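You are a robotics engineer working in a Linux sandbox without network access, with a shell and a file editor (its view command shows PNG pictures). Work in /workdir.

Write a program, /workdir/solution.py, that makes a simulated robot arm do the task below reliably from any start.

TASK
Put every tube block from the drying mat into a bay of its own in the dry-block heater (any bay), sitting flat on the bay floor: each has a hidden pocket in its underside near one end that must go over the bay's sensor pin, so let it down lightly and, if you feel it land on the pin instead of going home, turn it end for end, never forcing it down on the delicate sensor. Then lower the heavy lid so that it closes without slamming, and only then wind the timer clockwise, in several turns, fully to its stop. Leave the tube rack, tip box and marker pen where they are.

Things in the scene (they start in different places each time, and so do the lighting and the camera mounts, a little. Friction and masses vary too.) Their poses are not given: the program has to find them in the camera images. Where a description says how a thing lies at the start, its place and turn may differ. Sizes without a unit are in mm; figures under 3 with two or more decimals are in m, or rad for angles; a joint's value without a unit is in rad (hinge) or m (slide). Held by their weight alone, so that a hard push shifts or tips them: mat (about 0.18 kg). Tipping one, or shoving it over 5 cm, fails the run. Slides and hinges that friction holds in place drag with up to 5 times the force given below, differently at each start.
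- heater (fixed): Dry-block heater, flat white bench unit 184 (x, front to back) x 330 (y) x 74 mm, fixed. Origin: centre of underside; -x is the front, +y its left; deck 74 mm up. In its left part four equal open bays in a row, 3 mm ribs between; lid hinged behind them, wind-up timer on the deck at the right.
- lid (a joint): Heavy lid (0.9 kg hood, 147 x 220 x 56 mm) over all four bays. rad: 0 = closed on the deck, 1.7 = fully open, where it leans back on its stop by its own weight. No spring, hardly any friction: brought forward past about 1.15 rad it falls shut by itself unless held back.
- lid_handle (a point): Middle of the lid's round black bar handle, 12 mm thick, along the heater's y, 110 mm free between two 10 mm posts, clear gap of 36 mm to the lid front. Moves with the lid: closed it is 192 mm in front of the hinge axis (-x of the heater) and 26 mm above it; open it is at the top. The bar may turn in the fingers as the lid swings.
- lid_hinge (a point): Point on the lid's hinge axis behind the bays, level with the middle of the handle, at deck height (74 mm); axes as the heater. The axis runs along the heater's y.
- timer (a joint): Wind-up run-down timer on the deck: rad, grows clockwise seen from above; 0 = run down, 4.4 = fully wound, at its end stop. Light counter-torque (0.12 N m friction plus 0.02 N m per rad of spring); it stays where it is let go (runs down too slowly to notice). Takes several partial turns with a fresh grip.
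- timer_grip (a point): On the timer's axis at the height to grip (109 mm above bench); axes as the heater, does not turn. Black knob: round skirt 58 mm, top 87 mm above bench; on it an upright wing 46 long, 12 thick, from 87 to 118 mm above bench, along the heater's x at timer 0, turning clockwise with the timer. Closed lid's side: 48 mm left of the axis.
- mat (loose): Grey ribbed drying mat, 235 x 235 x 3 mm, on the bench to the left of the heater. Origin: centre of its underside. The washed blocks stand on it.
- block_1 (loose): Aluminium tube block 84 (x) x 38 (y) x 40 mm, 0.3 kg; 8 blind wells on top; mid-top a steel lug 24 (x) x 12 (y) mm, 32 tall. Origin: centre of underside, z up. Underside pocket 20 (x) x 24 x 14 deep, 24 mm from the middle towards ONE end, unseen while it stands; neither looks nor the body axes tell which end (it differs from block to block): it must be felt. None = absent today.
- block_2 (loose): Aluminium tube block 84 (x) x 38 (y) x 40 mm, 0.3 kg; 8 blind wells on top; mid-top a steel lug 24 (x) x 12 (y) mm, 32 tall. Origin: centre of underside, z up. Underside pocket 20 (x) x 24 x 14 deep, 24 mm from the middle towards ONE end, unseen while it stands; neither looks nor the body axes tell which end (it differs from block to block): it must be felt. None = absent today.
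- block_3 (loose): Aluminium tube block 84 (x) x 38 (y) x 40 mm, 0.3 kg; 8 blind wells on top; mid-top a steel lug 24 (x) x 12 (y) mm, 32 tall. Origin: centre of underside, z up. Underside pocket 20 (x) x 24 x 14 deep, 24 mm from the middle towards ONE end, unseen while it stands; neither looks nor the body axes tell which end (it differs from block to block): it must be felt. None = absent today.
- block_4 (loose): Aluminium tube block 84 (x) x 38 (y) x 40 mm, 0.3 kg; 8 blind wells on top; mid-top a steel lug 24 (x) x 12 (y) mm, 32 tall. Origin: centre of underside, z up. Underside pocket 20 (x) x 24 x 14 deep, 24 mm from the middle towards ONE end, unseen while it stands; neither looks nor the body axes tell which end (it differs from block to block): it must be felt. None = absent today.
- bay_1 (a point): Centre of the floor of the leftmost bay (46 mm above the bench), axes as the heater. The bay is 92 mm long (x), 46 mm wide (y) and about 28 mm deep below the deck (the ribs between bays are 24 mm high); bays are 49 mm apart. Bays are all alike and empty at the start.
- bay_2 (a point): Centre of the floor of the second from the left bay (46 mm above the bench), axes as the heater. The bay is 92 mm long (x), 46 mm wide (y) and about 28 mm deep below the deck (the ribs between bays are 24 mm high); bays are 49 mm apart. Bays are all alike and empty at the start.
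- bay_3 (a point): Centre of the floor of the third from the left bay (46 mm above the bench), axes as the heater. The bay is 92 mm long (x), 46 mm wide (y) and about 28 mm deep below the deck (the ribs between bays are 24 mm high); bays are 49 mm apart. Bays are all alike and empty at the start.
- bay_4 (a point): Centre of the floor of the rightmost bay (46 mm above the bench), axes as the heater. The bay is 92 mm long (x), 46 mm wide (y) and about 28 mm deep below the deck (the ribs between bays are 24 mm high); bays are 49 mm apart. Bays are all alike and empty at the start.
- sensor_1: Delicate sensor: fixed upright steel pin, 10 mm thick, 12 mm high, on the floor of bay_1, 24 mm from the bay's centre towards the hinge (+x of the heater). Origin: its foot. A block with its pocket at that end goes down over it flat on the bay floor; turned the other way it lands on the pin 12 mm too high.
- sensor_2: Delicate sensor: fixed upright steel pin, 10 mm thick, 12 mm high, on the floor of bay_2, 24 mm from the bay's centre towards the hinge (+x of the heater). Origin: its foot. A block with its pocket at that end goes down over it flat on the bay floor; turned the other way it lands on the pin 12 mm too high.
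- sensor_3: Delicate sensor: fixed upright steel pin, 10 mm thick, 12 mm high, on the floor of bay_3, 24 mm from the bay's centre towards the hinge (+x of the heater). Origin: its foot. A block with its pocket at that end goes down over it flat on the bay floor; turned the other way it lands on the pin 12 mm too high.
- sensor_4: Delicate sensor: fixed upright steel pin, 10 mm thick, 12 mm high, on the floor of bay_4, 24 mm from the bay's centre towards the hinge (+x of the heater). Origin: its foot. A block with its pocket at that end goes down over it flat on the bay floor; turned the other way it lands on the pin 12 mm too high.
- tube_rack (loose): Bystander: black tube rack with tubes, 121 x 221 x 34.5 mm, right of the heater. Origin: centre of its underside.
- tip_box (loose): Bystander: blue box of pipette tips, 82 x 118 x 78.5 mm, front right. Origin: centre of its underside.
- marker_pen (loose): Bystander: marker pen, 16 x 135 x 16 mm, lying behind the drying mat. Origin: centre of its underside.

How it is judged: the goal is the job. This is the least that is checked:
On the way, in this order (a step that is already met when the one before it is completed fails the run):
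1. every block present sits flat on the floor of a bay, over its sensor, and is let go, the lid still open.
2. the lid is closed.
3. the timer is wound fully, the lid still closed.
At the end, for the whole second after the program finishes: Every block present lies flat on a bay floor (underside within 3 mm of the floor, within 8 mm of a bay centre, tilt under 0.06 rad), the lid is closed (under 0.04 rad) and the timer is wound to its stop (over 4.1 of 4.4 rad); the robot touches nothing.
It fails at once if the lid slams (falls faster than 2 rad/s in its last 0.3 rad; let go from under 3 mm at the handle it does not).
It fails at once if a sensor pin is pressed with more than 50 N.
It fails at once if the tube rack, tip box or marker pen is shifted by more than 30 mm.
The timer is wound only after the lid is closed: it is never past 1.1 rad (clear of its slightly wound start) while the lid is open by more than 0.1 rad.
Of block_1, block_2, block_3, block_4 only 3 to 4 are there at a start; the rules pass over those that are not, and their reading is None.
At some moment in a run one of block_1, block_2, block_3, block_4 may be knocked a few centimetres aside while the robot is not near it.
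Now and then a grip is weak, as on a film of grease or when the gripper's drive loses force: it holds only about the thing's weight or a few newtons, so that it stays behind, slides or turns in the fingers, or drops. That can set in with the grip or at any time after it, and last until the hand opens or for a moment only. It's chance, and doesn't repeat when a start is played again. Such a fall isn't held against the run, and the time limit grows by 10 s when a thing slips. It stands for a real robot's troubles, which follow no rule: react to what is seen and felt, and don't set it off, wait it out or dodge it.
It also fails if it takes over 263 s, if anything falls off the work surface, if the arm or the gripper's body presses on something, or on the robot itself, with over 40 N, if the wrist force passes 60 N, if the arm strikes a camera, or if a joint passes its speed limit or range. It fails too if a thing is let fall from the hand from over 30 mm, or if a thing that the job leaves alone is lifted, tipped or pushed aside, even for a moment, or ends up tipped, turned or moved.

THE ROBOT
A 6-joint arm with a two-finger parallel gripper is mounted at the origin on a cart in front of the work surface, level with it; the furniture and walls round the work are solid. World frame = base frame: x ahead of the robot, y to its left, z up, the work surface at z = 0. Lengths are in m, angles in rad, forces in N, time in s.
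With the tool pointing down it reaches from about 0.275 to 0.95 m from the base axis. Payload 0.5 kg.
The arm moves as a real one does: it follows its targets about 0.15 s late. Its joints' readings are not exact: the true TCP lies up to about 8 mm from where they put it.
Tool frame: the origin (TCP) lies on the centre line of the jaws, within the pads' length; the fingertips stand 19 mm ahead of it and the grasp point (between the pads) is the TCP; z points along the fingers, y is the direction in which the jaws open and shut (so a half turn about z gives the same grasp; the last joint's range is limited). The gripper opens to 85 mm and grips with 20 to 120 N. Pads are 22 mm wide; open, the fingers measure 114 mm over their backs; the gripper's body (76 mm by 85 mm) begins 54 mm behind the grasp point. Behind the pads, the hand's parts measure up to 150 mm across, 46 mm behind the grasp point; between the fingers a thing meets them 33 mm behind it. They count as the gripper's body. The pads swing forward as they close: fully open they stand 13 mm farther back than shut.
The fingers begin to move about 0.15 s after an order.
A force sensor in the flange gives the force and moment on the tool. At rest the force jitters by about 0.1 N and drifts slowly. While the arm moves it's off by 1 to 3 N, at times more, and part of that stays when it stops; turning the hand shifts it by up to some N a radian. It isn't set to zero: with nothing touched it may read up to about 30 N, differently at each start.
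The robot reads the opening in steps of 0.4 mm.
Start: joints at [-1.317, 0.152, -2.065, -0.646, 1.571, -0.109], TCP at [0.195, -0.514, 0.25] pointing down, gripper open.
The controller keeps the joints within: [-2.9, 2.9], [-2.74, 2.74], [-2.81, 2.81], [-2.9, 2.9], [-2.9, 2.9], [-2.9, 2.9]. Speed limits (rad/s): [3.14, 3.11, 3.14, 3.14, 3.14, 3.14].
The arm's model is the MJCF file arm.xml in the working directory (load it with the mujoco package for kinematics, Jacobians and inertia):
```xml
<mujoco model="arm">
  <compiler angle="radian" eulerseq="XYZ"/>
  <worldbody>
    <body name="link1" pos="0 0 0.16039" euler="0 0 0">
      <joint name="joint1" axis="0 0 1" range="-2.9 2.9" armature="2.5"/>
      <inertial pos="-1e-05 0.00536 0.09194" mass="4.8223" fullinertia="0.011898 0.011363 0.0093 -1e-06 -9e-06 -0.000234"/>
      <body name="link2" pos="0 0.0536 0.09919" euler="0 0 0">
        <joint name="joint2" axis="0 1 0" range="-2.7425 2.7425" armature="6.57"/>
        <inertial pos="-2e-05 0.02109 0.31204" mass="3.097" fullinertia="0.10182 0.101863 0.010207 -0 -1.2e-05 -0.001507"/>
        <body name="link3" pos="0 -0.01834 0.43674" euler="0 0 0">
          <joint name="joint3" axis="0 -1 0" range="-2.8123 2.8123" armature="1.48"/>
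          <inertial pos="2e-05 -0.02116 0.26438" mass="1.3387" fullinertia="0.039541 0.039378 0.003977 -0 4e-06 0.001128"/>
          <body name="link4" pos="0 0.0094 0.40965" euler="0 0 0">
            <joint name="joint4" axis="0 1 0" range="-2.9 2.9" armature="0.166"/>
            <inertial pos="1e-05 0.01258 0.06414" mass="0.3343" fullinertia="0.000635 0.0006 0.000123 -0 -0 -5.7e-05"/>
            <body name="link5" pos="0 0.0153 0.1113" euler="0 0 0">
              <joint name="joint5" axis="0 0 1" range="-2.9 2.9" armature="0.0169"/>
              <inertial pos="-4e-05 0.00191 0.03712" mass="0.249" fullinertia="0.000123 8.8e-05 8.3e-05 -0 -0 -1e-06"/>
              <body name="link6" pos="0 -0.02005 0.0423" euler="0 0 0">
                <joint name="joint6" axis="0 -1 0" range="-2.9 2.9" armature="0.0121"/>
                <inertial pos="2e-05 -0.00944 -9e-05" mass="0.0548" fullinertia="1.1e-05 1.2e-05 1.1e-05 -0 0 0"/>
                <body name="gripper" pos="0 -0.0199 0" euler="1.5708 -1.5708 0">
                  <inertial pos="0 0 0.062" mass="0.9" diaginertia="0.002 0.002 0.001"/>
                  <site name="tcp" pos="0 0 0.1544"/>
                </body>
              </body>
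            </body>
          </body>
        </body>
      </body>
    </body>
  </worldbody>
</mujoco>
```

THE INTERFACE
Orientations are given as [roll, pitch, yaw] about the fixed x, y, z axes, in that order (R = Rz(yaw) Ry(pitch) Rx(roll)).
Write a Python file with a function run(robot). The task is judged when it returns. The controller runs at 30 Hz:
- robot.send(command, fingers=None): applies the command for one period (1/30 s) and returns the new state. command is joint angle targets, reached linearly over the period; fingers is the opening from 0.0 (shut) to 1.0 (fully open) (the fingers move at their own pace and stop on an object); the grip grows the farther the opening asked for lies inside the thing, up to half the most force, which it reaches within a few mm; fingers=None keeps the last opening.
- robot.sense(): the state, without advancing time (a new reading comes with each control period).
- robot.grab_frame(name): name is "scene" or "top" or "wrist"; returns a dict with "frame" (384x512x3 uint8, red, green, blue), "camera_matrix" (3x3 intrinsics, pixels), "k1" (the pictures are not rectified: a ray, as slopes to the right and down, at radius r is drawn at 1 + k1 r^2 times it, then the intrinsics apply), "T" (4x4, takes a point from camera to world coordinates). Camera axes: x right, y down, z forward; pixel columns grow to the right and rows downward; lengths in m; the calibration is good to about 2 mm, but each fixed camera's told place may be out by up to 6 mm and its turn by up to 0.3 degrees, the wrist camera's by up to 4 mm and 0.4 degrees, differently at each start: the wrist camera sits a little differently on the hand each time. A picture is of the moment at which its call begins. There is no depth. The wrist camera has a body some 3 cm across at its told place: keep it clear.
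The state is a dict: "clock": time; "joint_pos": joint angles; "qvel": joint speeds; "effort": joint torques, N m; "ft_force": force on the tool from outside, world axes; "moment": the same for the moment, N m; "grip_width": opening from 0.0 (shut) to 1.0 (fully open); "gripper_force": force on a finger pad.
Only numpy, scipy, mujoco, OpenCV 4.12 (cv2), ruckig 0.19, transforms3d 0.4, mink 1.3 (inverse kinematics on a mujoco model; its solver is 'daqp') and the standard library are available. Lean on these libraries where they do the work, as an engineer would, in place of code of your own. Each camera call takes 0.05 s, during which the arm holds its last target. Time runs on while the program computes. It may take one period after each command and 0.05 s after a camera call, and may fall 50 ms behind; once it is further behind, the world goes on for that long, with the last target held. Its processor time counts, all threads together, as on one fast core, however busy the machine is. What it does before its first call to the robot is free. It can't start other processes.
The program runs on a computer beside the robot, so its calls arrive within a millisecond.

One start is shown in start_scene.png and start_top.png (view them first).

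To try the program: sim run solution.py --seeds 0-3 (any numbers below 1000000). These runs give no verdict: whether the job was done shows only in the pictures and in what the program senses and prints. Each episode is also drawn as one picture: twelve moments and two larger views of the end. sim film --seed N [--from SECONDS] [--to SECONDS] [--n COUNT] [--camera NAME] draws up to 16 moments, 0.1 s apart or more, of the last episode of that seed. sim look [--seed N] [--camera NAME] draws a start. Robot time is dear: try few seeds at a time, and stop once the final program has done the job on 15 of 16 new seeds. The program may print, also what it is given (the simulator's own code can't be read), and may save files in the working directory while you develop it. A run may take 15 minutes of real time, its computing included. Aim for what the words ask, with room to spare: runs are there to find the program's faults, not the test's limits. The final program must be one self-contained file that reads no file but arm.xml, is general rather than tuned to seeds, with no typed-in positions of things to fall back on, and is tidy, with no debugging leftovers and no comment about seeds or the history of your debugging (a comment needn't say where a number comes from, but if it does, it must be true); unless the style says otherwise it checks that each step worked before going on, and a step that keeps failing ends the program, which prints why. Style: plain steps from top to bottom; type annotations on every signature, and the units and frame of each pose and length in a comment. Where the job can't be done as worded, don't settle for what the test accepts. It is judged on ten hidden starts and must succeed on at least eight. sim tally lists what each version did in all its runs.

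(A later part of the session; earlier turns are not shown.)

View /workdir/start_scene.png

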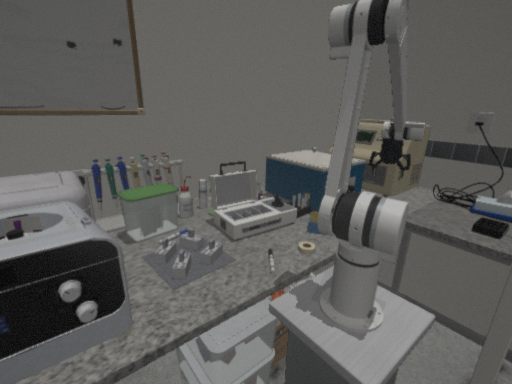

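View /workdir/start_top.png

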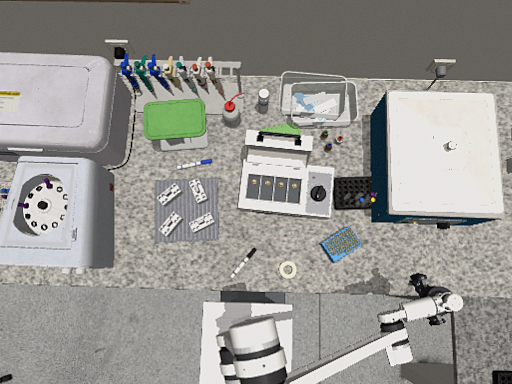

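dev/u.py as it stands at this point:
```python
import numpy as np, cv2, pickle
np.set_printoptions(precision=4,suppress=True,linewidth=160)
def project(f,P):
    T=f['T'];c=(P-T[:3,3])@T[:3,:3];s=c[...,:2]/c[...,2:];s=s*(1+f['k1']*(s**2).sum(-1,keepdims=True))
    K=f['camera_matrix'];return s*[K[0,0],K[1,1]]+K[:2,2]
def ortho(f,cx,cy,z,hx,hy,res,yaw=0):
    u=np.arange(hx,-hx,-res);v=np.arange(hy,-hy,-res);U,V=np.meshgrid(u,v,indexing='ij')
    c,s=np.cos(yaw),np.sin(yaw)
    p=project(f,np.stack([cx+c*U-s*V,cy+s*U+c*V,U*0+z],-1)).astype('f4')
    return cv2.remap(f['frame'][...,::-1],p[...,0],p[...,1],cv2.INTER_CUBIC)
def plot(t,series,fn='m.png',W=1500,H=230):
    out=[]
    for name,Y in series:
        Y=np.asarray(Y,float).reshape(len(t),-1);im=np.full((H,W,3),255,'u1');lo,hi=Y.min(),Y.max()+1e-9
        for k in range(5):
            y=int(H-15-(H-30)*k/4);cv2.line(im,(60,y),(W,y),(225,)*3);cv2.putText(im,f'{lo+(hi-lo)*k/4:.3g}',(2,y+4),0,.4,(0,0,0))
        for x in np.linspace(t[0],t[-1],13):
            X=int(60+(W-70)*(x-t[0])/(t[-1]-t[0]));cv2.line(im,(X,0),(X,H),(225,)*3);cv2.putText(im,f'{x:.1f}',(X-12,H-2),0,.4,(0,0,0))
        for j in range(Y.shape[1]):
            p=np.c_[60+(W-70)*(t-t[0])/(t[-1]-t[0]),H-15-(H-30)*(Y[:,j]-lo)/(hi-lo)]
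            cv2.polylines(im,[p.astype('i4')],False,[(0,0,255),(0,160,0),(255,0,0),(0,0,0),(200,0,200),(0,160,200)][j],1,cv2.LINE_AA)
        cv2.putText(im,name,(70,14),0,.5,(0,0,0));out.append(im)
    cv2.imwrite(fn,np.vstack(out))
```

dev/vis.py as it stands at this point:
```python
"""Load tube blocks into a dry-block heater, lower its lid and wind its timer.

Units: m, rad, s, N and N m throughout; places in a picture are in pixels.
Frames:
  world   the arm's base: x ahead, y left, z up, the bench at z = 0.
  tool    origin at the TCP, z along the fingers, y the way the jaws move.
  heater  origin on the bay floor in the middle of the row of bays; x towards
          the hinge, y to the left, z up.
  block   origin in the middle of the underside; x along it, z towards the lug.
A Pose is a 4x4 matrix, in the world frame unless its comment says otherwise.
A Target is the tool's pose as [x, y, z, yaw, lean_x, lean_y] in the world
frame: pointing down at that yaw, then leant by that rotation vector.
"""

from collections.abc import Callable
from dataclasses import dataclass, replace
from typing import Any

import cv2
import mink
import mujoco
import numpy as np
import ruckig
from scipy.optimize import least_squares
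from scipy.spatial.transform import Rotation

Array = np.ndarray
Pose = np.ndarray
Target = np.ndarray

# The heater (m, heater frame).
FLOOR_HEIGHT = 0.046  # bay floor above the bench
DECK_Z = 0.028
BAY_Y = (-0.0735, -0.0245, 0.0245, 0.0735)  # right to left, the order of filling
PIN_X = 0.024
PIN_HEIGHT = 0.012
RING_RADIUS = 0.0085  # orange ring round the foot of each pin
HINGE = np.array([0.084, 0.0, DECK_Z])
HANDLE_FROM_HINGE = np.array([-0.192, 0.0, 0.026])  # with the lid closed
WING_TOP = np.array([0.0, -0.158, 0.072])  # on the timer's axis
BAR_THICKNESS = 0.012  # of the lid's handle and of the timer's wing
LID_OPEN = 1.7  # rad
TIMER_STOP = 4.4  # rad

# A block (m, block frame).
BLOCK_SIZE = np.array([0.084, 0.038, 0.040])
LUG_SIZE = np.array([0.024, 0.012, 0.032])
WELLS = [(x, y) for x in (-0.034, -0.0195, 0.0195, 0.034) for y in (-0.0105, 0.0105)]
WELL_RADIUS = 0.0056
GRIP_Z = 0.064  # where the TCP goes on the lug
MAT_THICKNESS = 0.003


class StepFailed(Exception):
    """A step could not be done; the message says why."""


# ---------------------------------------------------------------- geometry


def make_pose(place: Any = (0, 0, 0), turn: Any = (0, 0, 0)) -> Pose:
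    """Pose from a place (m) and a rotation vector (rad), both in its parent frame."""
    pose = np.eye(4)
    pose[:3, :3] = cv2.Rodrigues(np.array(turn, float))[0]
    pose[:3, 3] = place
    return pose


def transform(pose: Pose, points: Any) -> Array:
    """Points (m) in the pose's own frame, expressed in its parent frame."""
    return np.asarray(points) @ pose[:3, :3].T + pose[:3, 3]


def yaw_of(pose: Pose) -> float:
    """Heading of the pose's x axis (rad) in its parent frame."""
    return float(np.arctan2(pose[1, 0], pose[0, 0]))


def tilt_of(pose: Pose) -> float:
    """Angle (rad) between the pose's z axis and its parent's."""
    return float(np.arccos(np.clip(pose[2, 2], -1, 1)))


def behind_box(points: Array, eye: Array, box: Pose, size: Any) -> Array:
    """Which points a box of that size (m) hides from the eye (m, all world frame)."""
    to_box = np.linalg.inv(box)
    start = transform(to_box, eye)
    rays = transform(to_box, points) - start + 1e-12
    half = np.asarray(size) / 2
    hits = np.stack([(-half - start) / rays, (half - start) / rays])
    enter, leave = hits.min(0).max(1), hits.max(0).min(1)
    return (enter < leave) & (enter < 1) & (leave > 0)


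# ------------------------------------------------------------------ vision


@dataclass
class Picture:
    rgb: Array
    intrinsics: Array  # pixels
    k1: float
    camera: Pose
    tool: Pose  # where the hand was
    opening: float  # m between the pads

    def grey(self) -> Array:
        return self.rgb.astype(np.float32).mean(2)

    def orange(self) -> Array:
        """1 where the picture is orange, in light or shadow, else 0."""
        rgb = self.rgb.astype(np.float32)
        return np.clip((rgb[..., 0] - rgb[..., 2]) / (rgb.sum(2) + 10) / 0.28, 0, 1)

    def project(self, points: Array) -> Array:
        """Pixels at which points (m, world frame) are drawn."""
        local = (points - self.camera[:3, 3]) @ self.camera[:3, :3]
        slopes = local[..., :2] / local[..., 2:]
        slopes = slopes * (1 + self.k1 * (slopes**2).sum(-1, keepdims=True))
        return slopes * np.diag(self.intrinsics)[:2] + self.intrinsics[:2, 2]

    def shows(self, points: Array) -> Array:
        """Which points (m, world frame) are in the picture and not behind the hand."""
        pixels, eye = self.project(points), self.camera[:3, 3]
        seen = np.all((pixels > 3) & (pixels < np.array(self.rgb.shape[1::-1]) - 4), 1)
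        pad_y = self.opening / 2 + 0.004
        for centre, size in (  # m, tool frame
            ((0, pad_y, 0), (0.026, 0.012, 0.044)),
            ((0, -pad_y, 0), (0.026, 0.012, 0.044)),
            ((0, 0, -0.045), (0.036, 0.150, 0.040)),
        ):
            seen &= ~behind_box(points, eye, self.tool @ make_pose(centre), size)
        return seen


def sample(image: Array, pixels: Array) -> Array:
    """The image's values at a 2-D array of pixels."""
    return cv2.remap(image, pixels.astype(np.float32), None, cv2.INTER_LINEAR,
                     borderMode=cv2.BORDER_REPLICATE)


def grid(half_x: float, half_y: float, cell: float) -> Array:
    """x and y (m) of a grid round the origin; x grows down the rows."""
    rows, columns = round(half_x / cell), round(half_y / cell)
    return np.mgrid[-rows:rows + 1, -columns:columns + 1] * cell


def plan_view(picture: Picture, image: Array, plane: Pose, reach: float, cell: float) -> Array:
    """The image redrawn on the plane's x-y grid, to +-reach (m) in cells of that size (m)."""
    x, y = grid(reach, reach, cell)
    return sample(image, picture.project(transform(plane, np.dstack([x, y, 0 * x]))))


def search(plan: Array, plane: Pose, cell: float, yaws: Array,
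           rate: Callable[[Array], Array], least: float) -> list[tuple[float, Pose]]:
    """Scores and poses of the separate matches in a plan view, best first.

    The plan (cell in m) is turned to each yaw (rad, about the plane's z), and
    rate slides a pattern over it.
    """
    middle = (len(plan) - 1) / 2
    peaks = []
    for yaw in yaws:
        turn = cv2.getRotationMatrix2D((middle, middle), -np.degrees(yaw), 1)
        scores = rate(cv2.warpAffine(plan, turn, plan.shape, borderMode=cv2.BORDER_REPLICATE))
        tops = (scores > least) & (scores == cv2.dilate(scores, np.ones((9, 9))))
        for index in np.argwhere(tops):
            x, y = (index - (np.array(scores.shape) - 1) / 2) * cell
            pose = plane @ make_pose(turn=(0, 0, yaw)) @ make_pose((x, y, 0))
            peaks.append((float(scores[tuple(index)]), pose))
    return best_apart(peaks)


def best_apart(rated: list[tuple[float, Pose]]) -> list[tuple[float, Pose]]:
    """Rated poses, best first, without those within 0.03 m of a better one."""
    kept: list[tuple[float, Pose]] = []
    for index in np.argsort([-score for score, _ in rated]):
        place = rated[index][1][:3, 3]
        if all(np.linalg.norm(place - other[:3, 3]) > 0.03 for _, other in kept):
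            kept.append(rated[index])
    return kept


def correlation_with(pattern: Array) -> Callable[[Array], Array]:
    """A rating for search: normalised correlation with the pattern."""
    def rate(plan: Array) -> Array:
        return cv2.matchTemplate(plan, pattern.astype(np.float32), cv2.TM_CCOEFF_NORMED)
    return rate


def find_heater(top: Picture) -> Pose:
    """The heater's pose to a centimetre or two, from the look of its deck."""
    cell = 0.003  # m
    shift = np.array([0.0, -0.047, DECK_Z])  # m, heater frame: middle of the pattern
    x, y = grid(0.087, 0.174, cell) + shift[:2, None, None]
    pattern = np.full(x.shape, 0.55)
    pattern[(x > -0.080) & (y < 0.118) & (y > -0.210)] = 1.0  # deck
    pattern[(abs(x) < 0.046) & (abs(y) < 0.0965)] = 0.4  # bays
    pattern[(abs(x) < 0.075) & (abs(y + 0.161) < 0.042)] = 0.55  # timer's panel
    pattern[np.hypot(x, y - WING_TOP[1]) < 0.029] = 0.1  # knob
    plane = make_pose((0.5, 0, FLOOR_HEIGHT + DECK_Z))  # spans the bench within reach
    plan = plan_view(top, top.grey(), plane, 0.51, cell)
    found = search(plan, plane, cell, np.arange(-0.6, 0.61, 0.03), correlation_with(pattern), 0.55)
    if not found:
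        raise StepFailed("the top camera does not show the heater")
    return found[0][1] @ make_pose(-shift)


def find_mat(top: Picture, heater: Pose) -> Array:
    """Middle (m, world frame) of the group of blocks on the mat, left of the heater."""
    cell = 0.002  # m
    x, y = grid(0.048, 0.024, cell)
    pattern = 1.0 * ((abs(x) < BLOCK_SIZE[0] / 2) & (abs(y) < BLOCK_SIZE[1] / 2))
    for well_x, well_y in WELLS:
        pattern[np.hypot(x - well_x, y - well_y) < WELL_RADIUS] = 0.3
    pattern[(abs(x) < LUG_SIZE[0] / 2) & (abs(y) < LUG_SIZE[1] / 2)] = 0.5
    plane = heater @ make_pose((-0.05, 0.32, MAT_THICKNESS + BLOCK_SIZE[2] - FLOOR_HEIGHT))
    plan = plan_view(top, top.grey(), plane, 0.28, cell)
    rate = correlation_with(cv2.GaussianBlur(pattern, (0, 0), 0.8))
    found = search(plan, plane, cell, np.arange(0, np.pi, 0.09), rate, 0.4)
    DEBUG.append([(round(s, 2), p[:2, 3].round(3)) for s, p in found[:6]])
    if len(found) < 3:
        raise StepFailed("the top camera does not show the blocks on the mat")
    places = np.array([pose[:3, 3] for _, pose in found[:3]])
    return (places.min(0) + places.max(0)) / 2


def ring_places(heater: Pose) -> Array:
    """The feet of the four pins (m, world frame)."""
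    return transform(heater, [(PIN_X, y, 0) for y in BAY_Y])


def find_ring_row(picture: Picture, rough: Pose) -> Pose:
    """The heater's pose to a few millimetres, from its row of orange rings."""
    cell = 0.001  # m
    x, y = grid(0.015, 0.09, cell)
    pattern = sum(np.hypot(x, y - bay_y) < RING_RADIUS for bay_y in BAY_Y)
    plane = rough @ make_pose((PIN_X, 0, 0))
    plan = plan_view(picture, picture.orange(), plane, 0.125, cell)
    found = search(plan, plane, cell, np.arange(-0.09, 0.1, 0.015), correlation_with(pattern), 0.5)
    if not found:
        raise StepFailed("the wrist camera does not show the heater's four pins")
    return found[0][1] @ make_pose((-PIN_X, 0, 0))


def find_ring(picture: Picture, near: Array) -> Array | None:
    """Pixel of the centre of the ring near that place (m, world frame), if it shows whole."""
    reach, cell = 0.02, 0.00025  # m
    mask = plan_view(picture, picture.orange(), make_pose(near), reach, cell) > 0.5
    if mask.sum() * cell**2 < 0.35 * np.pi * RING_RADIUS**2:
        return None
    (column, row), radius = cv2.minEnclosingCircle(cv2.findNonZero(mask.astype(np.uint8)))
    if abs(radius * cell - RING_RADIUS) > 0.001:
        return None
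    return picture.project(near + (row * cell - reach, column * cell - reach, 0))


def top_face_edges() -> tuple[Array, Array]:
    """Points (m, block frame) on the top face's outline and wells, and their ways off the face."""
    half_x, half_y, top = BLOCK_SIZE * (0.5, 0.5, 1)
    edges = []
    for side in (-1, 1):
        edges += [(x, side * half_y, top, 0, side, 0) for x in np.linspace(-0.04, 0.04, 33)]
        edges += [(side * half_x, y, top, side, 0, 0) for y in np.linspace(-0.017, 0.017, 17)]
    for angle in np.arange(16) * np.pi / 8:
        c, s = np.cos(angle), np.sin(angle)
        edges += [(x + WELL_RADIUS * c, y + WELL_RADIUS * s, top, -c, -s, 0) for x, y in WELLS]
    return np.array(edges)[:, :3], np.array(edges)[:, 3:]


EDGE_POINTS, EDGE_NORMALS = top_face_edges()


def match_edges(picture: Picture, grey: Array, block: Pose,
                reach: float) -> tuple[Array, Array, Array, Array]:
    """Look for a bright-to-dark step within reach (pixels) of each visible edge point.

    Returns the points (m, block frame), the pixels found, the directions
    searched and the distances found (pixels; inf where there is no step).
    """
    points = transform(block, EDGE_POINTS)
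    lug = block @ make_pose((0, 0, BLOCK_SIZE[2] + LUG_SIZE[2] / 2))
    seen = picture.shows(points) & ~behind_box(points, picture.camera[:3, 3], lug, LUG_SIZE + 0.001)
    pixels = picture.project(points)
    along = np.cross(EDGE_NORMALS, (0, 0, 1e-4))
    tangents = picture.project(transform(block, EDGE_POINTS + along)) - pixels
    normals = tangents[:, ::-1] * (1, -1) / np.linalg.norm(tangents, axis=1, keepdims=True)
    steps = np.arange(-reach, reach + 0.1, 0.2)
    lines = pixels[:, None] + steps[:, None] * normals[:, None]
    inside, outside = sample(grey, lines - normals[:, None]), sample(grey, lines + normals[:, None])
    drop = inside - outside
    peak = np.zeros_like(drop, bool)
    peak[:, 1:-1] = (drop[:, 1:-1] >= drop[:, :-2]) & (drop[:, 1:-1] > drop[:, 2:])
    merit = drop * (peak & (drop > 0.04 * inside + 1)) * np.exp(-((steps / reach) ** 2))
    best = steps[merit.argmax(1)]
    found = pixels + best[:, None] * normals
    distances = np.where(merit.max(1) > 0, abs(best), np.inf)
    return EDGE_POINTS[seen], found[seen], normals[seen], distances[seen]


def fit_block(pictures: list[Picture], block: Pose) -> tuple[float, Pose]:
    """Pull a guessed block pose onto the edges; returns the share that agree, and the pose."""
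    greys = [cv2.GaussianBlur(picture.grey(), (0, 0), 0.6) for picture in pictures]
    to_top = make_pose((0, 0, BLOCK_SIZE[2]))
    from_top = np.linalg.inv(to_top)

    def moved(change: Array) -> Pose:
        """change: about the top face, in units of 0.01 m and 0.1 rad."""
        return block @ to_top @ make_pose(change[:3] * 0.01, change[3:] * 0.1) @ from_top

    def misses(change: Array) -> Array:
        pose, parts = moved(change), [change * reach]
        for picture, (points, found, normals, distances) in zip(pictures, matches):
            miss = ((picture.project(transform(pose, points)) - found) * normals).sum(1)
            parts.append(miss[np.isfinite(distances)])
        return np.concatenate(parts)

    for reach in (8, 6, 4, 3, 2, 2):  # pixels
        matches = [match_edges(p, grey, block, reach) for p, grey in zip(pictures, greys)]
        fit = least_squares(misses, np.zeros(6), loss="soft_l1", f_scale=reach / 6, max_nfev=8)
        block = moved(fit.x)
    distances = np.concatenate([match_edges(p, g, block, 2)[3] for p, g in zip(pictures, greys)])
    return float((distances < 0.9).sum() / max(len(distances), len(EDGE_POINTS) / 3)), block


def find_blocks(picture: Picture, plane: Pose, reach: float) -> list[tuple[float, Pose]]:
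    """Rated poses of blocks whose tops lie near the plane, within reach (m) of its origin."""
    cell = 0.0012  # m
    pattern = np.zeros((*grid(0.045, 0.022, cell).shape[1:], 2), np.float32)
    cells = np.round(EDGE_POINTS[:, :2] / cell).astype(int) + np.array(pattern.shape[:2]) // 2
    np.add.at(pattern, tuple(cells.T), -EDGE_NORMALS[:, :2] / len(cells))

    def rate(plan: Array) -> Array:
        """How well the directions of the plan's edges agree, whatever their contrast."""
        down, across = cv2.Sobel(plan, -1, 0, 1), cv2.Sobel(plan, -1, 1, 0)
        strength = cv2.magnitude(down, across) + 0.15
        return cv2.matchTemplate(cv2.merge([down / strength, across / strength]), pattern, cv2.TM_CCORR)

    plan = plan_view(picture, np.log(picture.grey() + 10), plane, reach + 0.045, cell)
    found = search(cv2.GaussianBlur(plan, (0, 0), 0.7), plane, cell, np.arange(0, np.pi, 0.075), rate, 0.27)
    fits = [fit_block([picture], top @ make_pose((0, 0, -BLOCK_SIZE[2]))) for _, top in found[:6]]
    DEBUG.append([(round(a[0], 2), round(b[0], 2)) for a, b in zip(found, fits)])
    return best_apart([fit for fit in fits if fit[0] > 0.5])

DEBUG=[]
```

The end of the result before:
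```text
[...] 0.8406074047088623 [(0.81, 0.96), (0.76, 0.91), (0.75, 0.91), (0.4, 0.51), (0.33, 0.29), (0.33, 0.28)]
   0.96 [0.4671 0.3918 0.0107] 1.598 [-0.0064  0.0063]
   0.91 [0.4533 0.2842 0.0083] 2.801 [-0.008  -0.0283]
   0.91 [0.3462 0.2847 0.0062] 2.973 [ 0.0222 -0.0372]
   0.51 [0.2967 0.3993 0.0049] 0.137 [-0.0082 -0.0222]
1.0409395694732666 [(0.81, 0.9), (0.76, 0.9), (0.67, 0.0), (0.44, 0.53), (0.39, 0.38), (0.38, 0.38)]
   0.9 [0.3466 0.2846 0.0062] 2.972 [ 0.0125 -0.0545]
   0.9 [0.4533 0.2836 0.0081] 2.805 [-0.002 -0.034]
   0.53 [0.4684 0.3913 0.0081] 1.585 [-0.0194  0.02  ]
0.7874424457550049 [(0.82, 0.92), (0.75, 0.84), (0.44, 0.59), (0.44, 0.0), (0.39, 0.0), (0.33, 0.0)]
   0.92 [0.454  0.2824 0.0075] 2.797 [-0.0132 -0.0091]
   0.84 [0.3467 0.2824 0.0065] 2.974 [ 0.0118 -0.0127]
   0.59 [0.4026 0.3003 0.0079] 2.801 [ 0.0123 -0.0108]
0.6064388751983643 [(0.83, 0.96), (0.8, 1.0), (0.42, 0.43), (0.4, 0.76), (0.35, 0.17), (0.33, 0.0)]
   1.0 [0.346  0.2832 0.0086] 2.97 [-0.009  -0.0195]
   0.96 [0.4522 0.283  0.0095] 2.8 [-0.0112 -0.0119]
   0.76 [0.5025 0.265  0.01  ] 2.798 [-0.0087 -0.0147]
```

```bash
cd /workdir; cat > dev/t3.py <<'E'
import sys;sys.path.insert(0,'dev')
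import u,pickle,vis
from vis import *
def P(f,tool=np.eye(4),w=0):return Picture(f['frame'],f['camera_matrix'],f['k1'],f['T'],tool,w)
S,L=pickle.load(open('data/p1.pkl','rb'));M=[]
for i in (7,8,9,6):
    p=P(S[i][3]['wrist'],S[i][1],S[i][2]['grip_width']*.085)
    for s,b in find_blocks(p,make_pose((.39,.34,.047)),.15):
        if s>.8:M.append((p,b,match_edges(p,cv2.GaussianBlur(p.grey(),(0,0),.6),b,2.5)))
def res(x):
    o=[]
    for k,(p,b,(pt,f,n,d)) in enumerate(M):
        pt=pt.copy();W=np.array(WELLS);j=np.linalg.norm(pt[:,None,:2]-W,axis=2).argmin(1);c=W[j];w=abs(np.linalg.norm(pt[:,:2]-c,axis=1)-WELL_RADIUS)<1e-6
        c2=c+np.sign(c)*np.c_[np.where(abs(c[:,0])>.03,x[0],x[1]),np.full(len(c),x[2])]*1e-3
        pt[w,:2]=(c2+(pt[:,:2]-c)*(1+x[3]*1e-3/WELL_RADIUS))[w]
        y=x[4+6*k:10+6*k];o.append(((p.project(transform(b@make_pose(y[:3]*.01,y[3:]*.1),pt))-f)*n).sum(1)[np.isfinite(d)])
    return np.concatenate(o)
r=least_squares(res,np.zeros(4+6*len(M)),loss='cauchy',f_scale=.3);print(r.x[:4],np.median(abs(r.fun)))
for k,(p,b,_) in enumerate(M):
    y=r.x[4+6*k:10+6*k];c=b@make_pose(y[:3]*.01,y[3:]*.1);print(c[:3,3],c[:2,2],b[:2,2])
E
python dev/t3.py
```

```text
[-0.1554 -0.1217  0.0051  0.0088] 0.23579056619977257
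[0.4669 0.392  0.011 ] [-0.003   0.0002] [-0.0064  0.0063]
[0.4526 0.2836 0.0092] [ 0.0111 -0.0164] [-0.008  -0.0283]
[0.3462 0.2843 0.0067] [ 0.0228 -0.0279] [ 0.0222 -0.0372]
[0.3463 0.2841 0.0065] [ 0.0203 -0.0423] [ 0.0125 -0.0545]
[0.4533 0.2831 0.0084] [-0.0008 -0.0222] [-0.002 -0.034]
[0.4538 0.2814 0.0076] [-0.0104  0.013 ] [-0.0132 -0.0091]
[0.3464 0.2816 0.0066] [0.0209 0.0062] [ 0.0118 -0.0127]
[0.3462 0.2828 0.0092] [-0.0088 -0.0171] [-0.009  -0.0195]
[0.4519 0.2828 0.0099] [-0.0035 -0.0107] [-0.0112 -0.0119]
```

```bash
cd /workdir; python - <<'E'
s=open('dev/vis.py').read()
s=s.replace("(-0.034, -0.0195, 0.0195, 0.034)","(-0.0339, -0.0194, 0.0194, 0.0339)")
s=s.replace("\nDEBUG=[]\n","")
s="".join(l for l in s.splitlines(True) if "DEBUG" not in l)
a=s.index("def best_apart"); b=s.index("def correlation_with")
s=s[:a]+'''def overlap(one: Pose, other: Pose) -> bool:
    """Whether blocks at these two poses would share space."""
    spine = [(x, 0, 0) for x in np.linspace(-0.025, 0.025, 5)]  # m, block frame
    return bool(cdist(transform(one, spine), transform(other, spine)).min() < 0.026)


def best_apart(rated: list[tuple[float, Pose]]) -> list[tuple[float, Pose]]:
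    """Rated poses, best first, without those that overlap a better one."""
    kept: list[tuple[float, Pose]] = []
    for index in np.argsort([-score for score, _ in rated])[:200]:
        if not any(overlap(rated[index][1], other) for _, other in kept):
            kept.append(rated[index])
    return kept


'''+s[b:]
s=s.replace("from scipy.spatial.transform import Rotation","from scipy.spatial.distance import cdist").replace("from typing","from itertools import combinations\nfrom typing")
a=s.index("    if len(found) < 3:"); b=s.index("def ring_places")
s=s[:a]+'''    places = [pose[:3, 3] for _, pose in found[:8] if (np.linalg.inv(heater) @ pose)[1, 3] > 0.14]
    for trio in combinations(places, 3):
        if cdist(trio, trio).max() < MAT_WIDTH:
            return (np.min(trio, 0) + np.max(trio, 0)) / 2
    raise StepFailed("the top camera does not show the blocks on the mat")


'''+s[b:]
s=s.replace("MAT_THICKNESS = 0.003\n",'''
# The mat (m).
MAT_THICKNESS = 0.003
MAT_WIDTH = 0.235

# The robot.
PERIOD = 1 / 30  # s
FULL_OPENING = 0.085  # m
LUG_OPENING = 0.044  # m, to pass over a lug lengthwise
WRIST_SIDE_OFFSET = 0.06  # m from the plane of the base axis
WRIST_RANGE = (-2.2, 2.8)  # rad of the last joint that keep the camera clear of the wrist
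FAST, CARRY, SLOW, CREEP = 0.3, 0.18, 0.04, 0.007  # m/s
''')
s+='''

def levelled(block: Pose) -> Pose:
    """The pose set upright about its top face, if its tilt is too small for the camera to tell."""
    if tilt_of(block) > 0.09:
        return block
    top = transform(block, (0, 0, BLOCK_SIZE[2]))
    return make_pose(top - (0, 0, BLOCK_SIZE[2]), (0, 0, yaw_of(block)))


def read_timer(picture: Picture, heater: Pose) -> float:
    """The timer's angle (rad), from the white dash on its wing, which points to the front at 0."""
    reach, cell = 0.024, 0.00025  # m
    plan = plan_view(picture, picture.grey(), heater @ make_pose(WING_TOP), reach, cell)
    ridges = cv2.morphologyEx(np.log(plan + 10), cv2.MORPH_TOPHAT, np.ones((21, 21)))
    count, labels = cv2.connectedComponents((ridges > 0.7).astype(np.uint8))
    for label in range(1, count):
        points = grid(reach, reach, cell)[:, labels == label]  # m, heater axes
        middle = points.mean(1)
        if points.shape[1] * cell**2 < 15e-6 or not 0.008 < np.linalg.norm(middle) < 0.02:
            continue
        length = np.linalg.eigh(np.cov(points))[1][:, 1]
        outward = length @ middle / np.linalg.norm(middle)
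        if abs(outward) > 0.95:
            x, y = length * outward
            return float((np.arctan2(y, -x) + 0.9) % (2 * np.pi) - 0.9)
    raise StepFailed("the wrist camera does not show the timer's pointer")


# ------------------------------------------------------------------ motion

POINTING_DOWN = make_pose(turn=(np.pi, 0, 0))


def pose_of(target: Target) -> Pose:
    """The tool's pose at a target."""
    lean = make_pose(turn=(target[4], target[5], 0))
    return make_pose(target[:3], (0, 0, target[3])) @ lean @ POINTING_DOWN


def target_of(tool: Pose) -> Target:
    """The target for a tool pose, its yaw within half a turn of the wrist's middle."""
    upright = tool @ POINTING_DOWN
    lean = np.cross((0, 0, 1), upright[:3, 2]) / np.sinc(tilt_of(upright) / np.pi)
    turned = make_pose(turn=-lean) @ upright
    middle = arm_heading(tool[:3, 3])
    yaw = middle + (yaw_of(turned) - middle + np.pi) % (2 * np.pi) - np.pi
    return np.array([*tool[:3, 3], yaw, *(lean @ turned[:3, :3])[:2]])


def target_on(base: Pose, place: Any, yaw: float, lean_x: float = 0.0) -> Target:
    """The target at a place (m) and yaw (rad) given in an upright base's frame."""
    return np.array([*transform(base, place), yaw_of(base) + yaw, lean_x, 0.0])


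def raised(target: Target, height: float) -> Target:
    """The target moved up by that height (m)."""
    return target + (0, 0, height, 0, 0, 0)


def arm_heading(place: Array) -> float:
    """The first joint's angle (rad) with the hand pointing down at a place (m, world frame)."""
    return float(np.arctan2(place[1], place[0]) - np.arcsin(WRIST_SIDE_OFFSET / np.hypot(*place[:2])))


def wrist_allows(target: Target) -> bool:
    return WRIST_RANGE[0] < arm_heading(target[:3]) - target[3] < WRIST_RANGE[1]


class Arm:
    """Straight-line moves, the fingers and the cameras."""

    def __init__(self, robot: Any) -> None:
        model = mujoco.MjModel.from_xml_path("arm.xml")
        self.robot = robot
        self.ordered, self.scratch = mink.Configuration(model), mink.Configuration(model)
        self.task = mink.FrameTask("tcp", "site", position_cost=1.0, orientation_cost=1.0)
        self.limits = [mink.ConfigurationLimit(model, min_distance_from_limits=0.02)]
        self.joint_error = np.zeros(6)  # rad, true angles less the readings
        self.mount_error = np.eye(4)  # the wrist camera's true pose in its told frame
        self.state = robot.sense()
        self.ordered.update(self.state["joint_pos"])
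        self.target = target_of(self.tool())

    def tool_at(self, joints: Array) -> Pose:
        self.scratch.update(joints)
        return self.scratch.get_transform_frame_to_world("tcp", "site").as_matrix()

    def tool(self) -> Pose:
        return self.tool_at(self.state["joint_pos"] + self.joint_error)

    def opening(self) -> float:
        """Distance between the pads (m)."""
        return self.state["grip_width"] * FULL_OPENING

    def step(self, target: Target, fingers: float | None = None) -> None:
        """Order a nearby target for one period."""
        self.task.set_target(mink.SE3.from_matrix(pose_of(target)))
        for _ in range(3):
            change = mink.solve_ik(self.ordered, [self.task], 1.0, "daqp", damping=1e-8, limits=self.limits)
            self.ordered.integrate_inplace(change, 1.0)
        self.target = target
        self.state = self.robot.send(self.ordered.q - self.joint_error, fingers=fingers)

    def move(self, goal: Target, speed: float = FAST, turn_speed: float = 1.7,
             until: Callable[[], bool] | None = None) -> bool:
        """Move straight to the goal (m/s, rad/s); True if until() cut the move short."""
        if np.allclose(goal, self.target, atol=1e-6):
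            return False
        request, path = ruckig.InputParameter(1), ruckig.Trajectory(1)
        start, change = self.target, goal - self.target
        sizes = np.array([np.linalg.norm(change[:3]), abs(change[3]), np.linalg.norm(change[4:])])
        length = (sizes / (speed, turn_speed, 0.5)).max()  # s, at full speed
        request.target_position, request.max_velocity = [length], [1.0]
        request.max_acceleration = [length / (sizes / (0.8, 5.0, 2.0)).max()]
        request.max_jerk = [7 * request.max_acceleration[0]]
        ruckig.Ruckig(1).calculate(request, path)
        for time in np.arange(PERIOD, path.duration + PERIOD, PERIOD):
            self.step(start + change * path.at_time(min(time, path.duration))[0][0] / length)
            if until is not None and until():
                return True
        return False

    def settle(self) -> None:
        """Hold the target until the arm has caught up with it."""
        for tick in range(40):
            self.step(self.target)
            behind = np.linalg.norm(self.tool()[:3, 3] - self.target[:3])
            if tick > 3 and behind < 0.0007 and abs(self.state["qvel"]).max() < 0.015:
                return

    def resting_force(self) -> Array:
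        """The force reading (N, world axes), averaged while holding still."""
        readings = []
        for _ in range(4):
            self.step(self.target)
            readings.append(self.state["ft_force"])
        return np.mean(readings, 0)

    def feel(self, goal: Target, speed: float, limit: float) -> bool:
        """Move towards the goal (m/s); stop and return True on meeting more than limit (N)."""
        zero = self.resting_force()
        back = (self.target - goal)[:3] / max(np.linalg.norm((self.target - goal)[:3]), 1e-9)

        def touching() -> bool:
            return (self.state["ft_force"] - zero) @ back > limit

        if not self.move(goal, speed, until=touching):
            for _ in range(6):
                self.step(goal)
                if touching():
                    break
            else:
                return False
        lead = (self.tool()[:3, 3] - self.target[:3]) @ back
        self.step(self.target + np.r_[lead * back, 0, 0, 0])
        return True

    def set_fingers(self, opening: float) -> None:
        """Ask for an opening (m) and wait until the fingers stand still."""
        seen = []
        for tick in range(45):
            self.step(self.target, opening / FULL_OPENING)
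            seen.append(self.opening())
            if tick > 9 and np.ptp(seen[-4:]) < 0.0005:
                return

    def look(self, camera: str = "wrist") -> Picture:
        """A picture taken at rest, the wrist camera's pose corrected by the calibration."""
        self.settle()
        shot, tool = self.robot.grab_frame(camera), self.tool()
        pose = np.array(shot["T"])
        if camera == "wrist":
            pose = tool @ np.linalg.inv(self.tool_at(self.state["joint_pos"])) @ pose @ self.mount_error
        return Picture(shot["frame"], np.array(shot["camera_matrix"]), shot["k1"], pose, tool, self.opening())

    def rise_to(self, height: float) -> None:
        """Go straight up until the TCP is at least at that height (m, world frame)."""
        self.move(raised(self.target, max(0.0, height - self.target[2])), CARRY)


# ------------------------------------------------------------- calibration


def calibrate_on_heater(arm: Arm, rough: Pose) -> Pose:
    """Look at the pins from several sides; correct the arm and camera, and return the heater's pose.

    The pose is where the arm's own readings put the heater, which is what reaching it needs.
    """
    views = [  # TCP (m) and yaw (rad), heater frame
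        ((-0.02, 0.02, 0.23), -np.pi / 2),
        ((-0.015, 0.01, 0.12), -np.pi / 2),
        ((-0.03, -0.02, 0.20), 0.0),
        ((-0.015, -0.01, 0.12), np.pi / 2),
        ((-0.02, 0.0, 0.23), np.pi / 2),
    ]
    arm.rise_to(0.28)
    arm.move(np.array([0.33, -0.2, 0.28, -np.pi / 2, 0, 0]))  # swings in along the bench's front
    sightings = []
    for number, (place, yaw) in enumerate(views):
        arm.move(target_on(rough, place, yaw))
        picture = arm.look()
        if number == 0:
            rough = find_ring_row(picture, rough)
        pixels = {k: find_ring(picture, near) for k, near in enumerate(ring_places(rough))}
        pixels = {k: pixel for k, pixel in pixels.items() if pixel is not None}
        if len(pixels) < 2:
            raise StepFailed("too few pins in view to calibrate the wrist camera")
        sightings.append((picture, arm.state["joint_pos"], pixels))

    def unpack(x: Array) -> tuple[Pose, Pose, Array]:
        heater = rough @ make_pose(x[:3], (0, 0, x[3]))
        return heater, make_pose(x[4:7], x[7:10]), np.array([0, 0, 0, x[10], x[11], 0])

    def misses(x: Array) -> Array:
        heater, mount_error, joint_error = unpack(x)
        parts = [x[4:7] / 0.008, x[7:10] / 0.015, x[10:] / 0.03]  # keep the corrections small
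        for picture, joints, pixels in sightings:
            mount = np.linalg.inv(picture.tool) @ picture.camera @ mount_error
            drawn = replace(picture, camera=arm.tool_at(joints + joint_error) @ mount).project(ring_places(heater))
            parts += [drawn[k] - pixel for k, pixel in pixels.items()]
        return np.concatenate(parts)

    fit = least_squares(misses, np.zeros(12), loss="soft_l1", f_scale=0.5, x_scale=0.001)
    spread = np.sqrt(np.mean(fit.fun**2))
    if spread > 1.5:
        raise StepFailed(f"the views of the heater disagree by {spread:.1f} pixels")
    heater, arm.mount_error, arm.joint_error = unpack(fit.x)
    arm.target = target_of(arm.tool())
    print(f"heater found; the views agree to {spread:.2f} pixels")
    return heater


# ------------------------------------------------------------------ blocks


class TryAgain(Exception):
    """This try at a block is over; the block has to be looked for afresh."""


def bay_holding(block: Pose, heater: Pose) -> int | None:
    """Index of the bay on whose floor the block sits flat, if any."""
    x, y, z = (np.linalg.inv(heater) @ levelled(block))[:3, 3]
    bay = int(np.argmin(abs(y - np.array(BAY_Y))))
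    flat = tilt_of(levelled(block)) == 0 and abs(z) < 0.0045
    return bay if flat and abs(x) < 0.007 and abs(y - BAY_Y[bay]) < 0.007 else None


def survey(arm: Arm, heater: Pose, place: Array, tops: list[float]) -> list[Pose]:
    """Blocks round a place (m, world frame) whose tops are at about these heights (m above the bench)."""
    spot = make_pose((place[0], place[1], heater[2, 3] - FLOOR_HEIGHT))
    arm.rise_to(0.2)
    arm.move(target_on(spot, (-0.01, -0.015, 0.34), -np.pi / 2))
    arm.set_fingers(FULL_OPENING)
    picture = arm.look()
    found = [fit for top in tops for fit in find_blocks(picture, spot @ make_pose((0, 0, top)), 0.16)]
    return [block for _, block in best_apart(found)]


def grip_target(block: Pose) -> Target:
    """Where the hand holds the lug by its two ends.

    Held so, the block can be turned end for end with the camera passing beside the open lid.
    Tall things stand left of the mat, so the camera is kept from reaching out that way.
    """
    lug = block @ make_pose((0, 0, GRIP_Z))
    options = [target_of(lug @ make_pose(turn=(0, 0, side * np.pi / 2)) @ POINTING_DOWN) for side in (-1, 1)]
    options = [option for option in options if wrist_allows(option)]
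    grip = options[int(np.argmin([np.sin(option[3]) for option in options]))]
    if np.sin(grip[3]) > 0.25:
        grip = target_of(pose_of(grip) @ make_pose((0, 0, -0.002), (0, 0.3, 0)))
    return grip


def backed_off(target: Target, distance: float) -> Target:
    """The target drawn back along the fingers by that distance (m)."""
    return target - np.r_[distance * pose_of(target)[:3, 2], 0, 0, 0]


def check_held(arm: Arm) -> bool:
    """Ends the try if the fingers have closed on nothing; otherwise lets a move go on."""
    if arm.opening() < LUG_SIZE[1] - 0.003:
        raise TryAgain("the block slipped out of the fingers")
    return False


def held_block(arm: Arm, hold: Pose) -> Pose:
    """Where the block sits in the hand now (tool frame), given where it last sat."""
    picture = arm.look()
    check_held(arm)
    for slide in (0, 0.006, -0.005, 0.012, 0.018, 0.024):  # m, downwards
        score, block = fit_block([picture], make_pose((0, 0, -slide)) @ picture.tool @ hold)
        if score > 0.6:
            return np.linalg.inv(picture.tool) @ levelled(block)
    raise TryAgain("the block is not where it was in the hand")


def pick(arm: Arm, block: Pose) -> Pose:
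    """Take a closer look and grip the block; returns its pose in the tool frame."""
    hover = backed_off(grip_target(levelled(block)), 0.07)
    arm.move(raised(hover, 0.1))
    arm.move(hover)
    score, block = fit_block([arm.look()], block)
    if score < 0.6:
        raise TryAgain("the block has moved")
    block = levelled(block)
    grip = grip_target(block)
    arm.step(arm.target, LUG_OPENING / FULL_OPENING)
    arm.move(backed_off(grip, 0.035), CARRY)
    arm.settle()
    if arm.feel(grip, SLOW, 6.0):
        if np.linalg.norm(arm.target[:3] - grip[:3]) > 0.008:
            raise TryAgain("the fingers met something beside the lug")
        arm.move(backed_off(arm.target, 0.002), SLOW)
    arm.set_fingers(0.0)
    if abs(arm.opening() - LUG_SIZE[0]) > 0.004:
        raise TryAgain("the fingers did not close on the lug")
    return held_block(arm, np.linalg.inv(arm.tool()) @ block)


def carrying(heater: Pose, hold: Pose, place: Any, side: int) -> Target:
    """The target that holds the block square at a place (m, heater frame).

    hold is the block's pose in the tool frame; the camera is on the left for side 1, else on the right.
    """
    tools = [make_pose(place, (0, 0, yaw)) @ np.linalg.inv(hold) for yaw in (0, np.pi)]
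    return target_of(heater @ tools[int(tools[1][1, 0] * side > 0)])


def let_down(arm: Arm, heater: Pose, hold: Pose, bay: int, side: int) -> Pose:
    """Lower the block into the bay until it touches; returns its pose in the tool frame then."""
    y = BAY_Y[bay]
    arm.move(carrying(heater, hold, (0, y, DECK_Z + 0.008), side), CARRY, until=partial(check_held, arm))
    hold = held_block(arm, hold)
    arm.move(carrying(heater, hold, (0, y, DECK_Z + 0.005), side), SLOW)
    arm.settle()
    if not arm.feel(carrying(heater, hold, (0, y, PIN_HEIGHT + 0.003), side), SLOW / 2, 4.0):
        arm.feel(carrying(heater, hold, (0, y, -0.005), side), CREEP, 2.5)
    return held_block(arm, hold)


def load_block(arm: Arm, heater: Pose, block: Pose, bay: int, filled: set[int]) -> None:
    """Seat one block in the bay, turning it end for end if it lands on the pin."""
    y, still_held = BAY_Y[bay], partial(check_held, arm)
    start = (np.linalg.inv(heater) @ block)[:3, 3]  # m, heater frame
    hemmed_in = any(BAY_Y[other] > min(y, start[1] - 0.03) for other in filled)
    height = 0.086 if hemmed_in else 0.052  # m, heater frame: clears what lies on the way

    hold = pick(arm, block)
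    arm.move(raised(arm.target, 0.03), 2 * SLOW, until=still_held)
    arm.move(raised(arm.target, max(0.0, height - start[2] - 0.03)), CARRY, until=still_held)
    hold = held_block(arm, hold)
    arm.move(carrying(heater, hold, (min(start[0], -0.01), start[1], height), -1), CARRY, until=still_held)

    side = -1
    for _ in range(4):
        arm.move(carrying(heater, hold, (-0.005, y, height), side), CARRY, until=still_held)
        hold = let_down(arm, heater, held_block(arm, hold), bay, side)
        block = arm.tool() @ hold
        if bay_holding(block, heater) == bay:
            break
        stopped_at = (np.linalg.inv(heater) @ block)[2, 3]
        print(f"  it stops {stopped_at * 1000:.1f} mm above the floor")
        arm.move(raised(arm.target, height - stopped_at), 1.5 * SLOW, until=still_held)
        if stopped_at < PIN_HEIGHT + 0.006:
            hold = held_block(arm, hold)
            for side in (side, -side):
                arm.move(carrying(heater, hold, (-0.015, y + 0.012, height), side), CARRY, until=still_held)
    else:
        raise StepFailed("a block goes home neither way round")

    arm.set_fingers(LUG_OPENING)
    arm.move(backed_off(arm.target, 0.05), 2 * SLOW)
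    score, block = fit_block([arm.look()], block)
    if score < 0.5 or bay_holding(block, heater) != bay:
        raise TryAgain("the block does not look seated")


def load_blocks(arm: Arm, heater: Pose, mat: Array) -> None:
    """Move every block from round the mat's middle (m, world frame) into a bay."""
    on_mat = [MAT_THICKNESS + BLOCK_SIZE[2]]
    anywhere = [0.042, 0.064, 0.087, 0.111]  # m above the bench: from on the bench to on the deck
    filled: set[int] = set()
    total, lost_at = 3, None
    for _ in range(14):
        if len(filled) == len(BAY_Y):
            return
        loose = []
        if lost_at is not None:
            for block in survey(arm, heater, lost_at, anywhere):
                bay = bay_holding(block, heater)
                if bay is None:
                    loose.append(block)
                else:
                    filled.add(bay)
        loose = loose or survey(arm, heater, mat, on_mat)
        total, lost_at = min(max(total, len(filled) + len(loose)), len(BAY_Y)), None
        if len(filled) == total:
            return
        if not loose:
            raise StepFailed(f"{total - len(filled)} of {total} blocks cannot be found")
        block = loose[int(np.argmin([(np.linalg.inv(heater) @ pose)[1, 3] for pose in loose]))]
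        bay = min(set(range(len(BAY_Y))) - filled)
        try:
            load_block(arm, heater, block, bay, filled)
            filled.add(bay)
            print(f"block seated in bay {len(BAY_Y) - bay} at {arm.state['clock']:.0f} s")
        except TryAgain as reason:
            print(f"  {reason} at {arm.state['clock']:.0f} s; looking again")
            lost_at = arm.tool()[:3, 3]
            arm.set_fingers(LUG_OPENING)
    raise StepFailed("loading the blocks keeps failing")


# ----------------------------------------------------------- lid and timer


def handle_target(heater: Pose, angle: float, stretch: float = 0.0) -> Target:
    """The target on the lid's handle at a lid angle (rad), stretch (m) farther from the hinge.

    The hand leans back as the lid comes down, so that the bar lies on the lower finger.
    """
    spoke = transform(make_pose(turn=(0, angle, 0)), HANDLE_FROM_HINGE)
    place = HINGE + spoke * (1 + stretch / np.linalg.norm(spoke))
    return target_on(heater, place, -np.pi / 2, np.interp(angle, (0.5, LID_OPEN), (0.22, 0.0)))


def close_lid(arm: Arm, heater: Pose) -> None:
    """Grip the handle and follow its arc until the lid rests on the deck."""
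    grip = handle_target(heater, LID_OPEN)
    arm.move(target_on(heater, (-0.02, 0, 0.27), -np.pi / 2))
    arm.move(raised(grip, 0.05))
    for _ in range(3):
        arm.set_fingers(0.04)
        arm.settle()
        if arm.feel(grip, SLOW, 6.0):
            raise StepFailed("the fingers met something above the lid's handle")
        arm.set_fingers(0.0)
        if abs(arm.opening() - BAR_THICKNESS) < 0.004:
            break
    else:
        raise StepFailed("the fingers do not close on the lid's handle")

    zero = arm.resting_force()
    angle, speed, stretch, last_angle = LID_OPEN, 0.0, 0.0, 0.06
    while angle > last_angle:
        speed = min(speed + 0.5 * PERIOD, 0.35, 0.05 + 1.5 * (angle - last_angle))  # rad/s
        angle -= speed * PERIOD
        spoke = arm.tool()[:3, 3] - transform(heater, HINGE)
        push = (arm.state["ft_force"] - zero) @ spoke / np.linalg.norm(spoke)
        stretch = np.clip(stretch + 0.0006 * PERIOD * (push - np.clip(push, -3, 3)), -0.01, 0.01)
        arm.step(handle_target(heater, angle, stretch))
        if arm.opening() < BAR_THICKNESS / 2:
            raise StepFailed("the lid's handle slipped out of the fingers")
    arm.settle()
    if not arm.feel(handle_target(heater, -0.08, stretch), CREEP, 6.0):
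        raise StepFailed("the lid was not felt to land on the deck")
    arm.set_fingers(0.026)
    arm.move(backed_off(arm.target, 0.07), 2 * SLOW)
    print(f"lid closed at {arm.state['clock']:.0f} s")


def wind_once(arm: Arm, heater: Pose, angle: float, goal: float) -> bool:
    """Take a fresh grip at one timer angle and turn to another (rad); True if the stop was felt."""
    place = WING_TOP - (0, 0, 0.006)  # m, heater frame
    overrun = 0.25 if goal >= TIMER_STOP else 0.0  # rad allowed for feeling the stop
    for half_turns in (2, 1, 0, -1):
        grip, end = (target_on(heater, place, half_turns * np.pi - a) for a in (angle, goal + overrun))
        if wrist_allows(grip) and wrist_allows(end):
            break
    else:
        raise StepFailed("the wrist has no room to wind the timer")
    arm.move(raised(grip, 0.04))
    arm.settle()
    stopped = False
    if not arm.feel(grip, SLOW, 6.0):
        arm.set_fingers(0.0)
        torques = []

        def at_stop() -> bool:
            """The torque has risen well above what it took to turn a moment ago."""
            torques.append(arm.state["moment"][2])
            return len(torques) > 20 and torques[-1] - np.median(torques[-20:-8]) > 0.2

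        arm.move(end + (0, 0, 0, 2.2 * overrun, 0, 0), turn_speed=0.8)
        stopped = arm.move(end, turn_speed=0.2, until=at_stop)
        if not stopped:
            arm.settle()
        arm.move(np.r_[arm.target[:3], target_of(arm.tool())[3] + 0.01, 0, 0])
        arm.set_fingers(0.032)
    arm.move(raised(arm.target, 0.04), 2 * SLOW)
    return stopped


def wind_timer(arm: Arm, heater: Pose) -> None:
    """Wind in partial turns, reading the pointer after each, until the stop is felt and seen."""
    arm.rise_to(0.18)
    arm.move(target_on(heater, WING_TOP + (0, 0, 0.055), -np.pi / 2))
    arm.set_fingers(0.032)
    angle = read_timer(arm.look(), heater)
    for _ in range(7):
        turns_left = np.ceil((TIMER_STOP - angle) / 1.55)
        goal = angle + (TIMER_STOP - angle) / turns_left if turns_left > 1 else TIMER_STOP
        stopped = wind_once(arm, heater, angle, goal)
        angle = read_timer(arm.look(), heater)
        print(f"timer at {angle:.2f} rad" + (", against its stop" if stopped else ""))
        if stopped and angle > TIMER_STOP - 0.12:
            return
    raise StepFailed("the timer does not reach its stop")


def run(robot: Any) -> None:
    cv2.setNumThreads(1)
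    arm = Arm(robot)
    try:
        top = arm.look("top")
        heater = find_heater(top)
        mat = find_mat(top, heater)
        heater = calibrate_on_heater(arm, heater)
        load_blocks(arm, heater, mat)
        close_lid(arm, heater)
        wind_timer(arm, heater)
        arm.rise_to(0.22)
        arm.settle()
        print(f"done at {arm.state['clock']:.0f} s")
    except StepFailed as reason:
        print(f"stopped: {reason}")
'''
s=s.replace("from itertools","from functools import partial\nfrom itertools")
open('solution.py','w').write(s)
E
cat > dev/rec.py <<'E'

# ---- development recorder (not part of the solution)
import pickle as _pk, traceback as _tb, os as _os
_LOG=[];_PICS=[];_FITS=[];_A={}
_step,_look,_fit,_run,_cal=Arm.step,Arm.look,fit_block,run,calibrate_on_heater
def _s(self,t,fingers=None):
    _A['arm']=self
    if 'hook' in _A: fingers=_A['hook'](self,t,fingers)
    _step(self,t,fingers);_LOG.append((np.array(t),self.state,self.tool()))
def _l(self,camera="wrist"):
    p=_look(self,camera);_PICS.append((self.state['clock'],dict(p.__dict__)));return p
def _f(p,b,*a,**k):
    r=_fit(p,b,*a,**k);_FITS.append((len(_PICS)-1,b,r));return r
def _c(arm,r):
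    h=_cal(arm,r);_A['heater']=h
    print('  [dev] heater',h[:3,3].round(4),round(yaw_of(h),3),'rough err',((r-h)[:3,3]*1e3).round(1),'mount',(arm.mount_error[:3,3]*1e3).round(1),'dq',arm.joint_error[3:5].round(4),'cam',(np.linalg.inv(_PICS[-1][1]['tool'])@_PICS[-1][1]['camera'])[:3,3].round(3));return h
Arm.step,Arm.look,fit_block,calibrate_on_heater=_s,_l,_f,_c
def run(robot):
    try:_run(robot)
    except BaseException:
        print(_tb.format_exc()[-900:]);raise
    finally:
        fn=f"data/r_{int(abs(_PICS[0][1]['camera'][:3,3]).sum()*1e7)%100000}.pkl";print('  [dev]',fn)
        _pk.dump((_LOG,_PICS,_FITS,_A.get('heater')),open(fn,'wb'))
E
cat > go.sh <<'E'
cat solution.py dev/rec.py $2 > dev/cur.py; sim run dev/cur.py --seeds $1
E
time sh go.sh 1
```

```text
seed 1: stopped at 102.18 s: the force at the wrist passed 60 N (102.18 s, 2.19 s of it while the program computed)
  peaks (forces smoothed over 0.04 s; joint_speed as a share of its limit): {'wrist_N': 77.19, 'joint_speed': 0.63}
  printed:
    heater found; the views agree to 0.08 pixels
      [dev] heater [0.486  0.0696 0.0516] 0.109 rough err [-7.5  8.4 -5.6] mount [ 1.4 -1.4 -0.4] dq [ 0.0018 -0.0083] cam [ 0.077 -0.023 -0.123]
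      it stops 10.2 mm above the floor
    block seated in bay 4 at 43 s
      it stops 10.2 mm above the floor
    block seated in bay 3 at 75 s
    block seated in bay 2 at 97 s
    ^^^^^^^^^^^^^^^^^^^^^^^^^^^^^^^
      File "/workdir/dev/cur.py", line 709, in load_block
        hold = pick(arm, block)
      File "/workdir/dev/cur.py", line 662, in pick
        arm.move(hover)
        ~~~~~~~~^^^^^^^
      File "/workdir/dev/cur.py", line 479, in move
        self.step(start + change * path.at_time(min(time, path.duration))[0][0] / length)
        ~~~~~~~~~^^^^^^^^^^^^^^^^^^^^^^^^^^^^^^^^^^^^^^^^^^^^^^^^^^^^^^^^^^^^^^^^^^^^^^^^
      File "/workdir/dev/cur.py", line 896, in _s
        _step(self,t,fingers);_LOG.append((np.array(t),self.state,self.tool()))
        ~~~~~^^^^^^^^^^^^^^^^
      File "/workdir/dev/cur.py", line 463, in step
        self.state = self.robot.send(self.ordered.q - self.joint_error, fingers=fingers)
                     ~~~~~~~~~~~~~~~^^^^^^^^^^^^^^^^^^^^^^^^^^^^^^^^^^^^^^^^^^^^^^^^^^^^
    Over: ended
    
      [dev] data/r_19600.pkl
seed 1 drawn, picture: /workdir/pics/film_15_1.png
1 run

real	1m40.276s
user	0m0.054s
sys	0m0.011s
```

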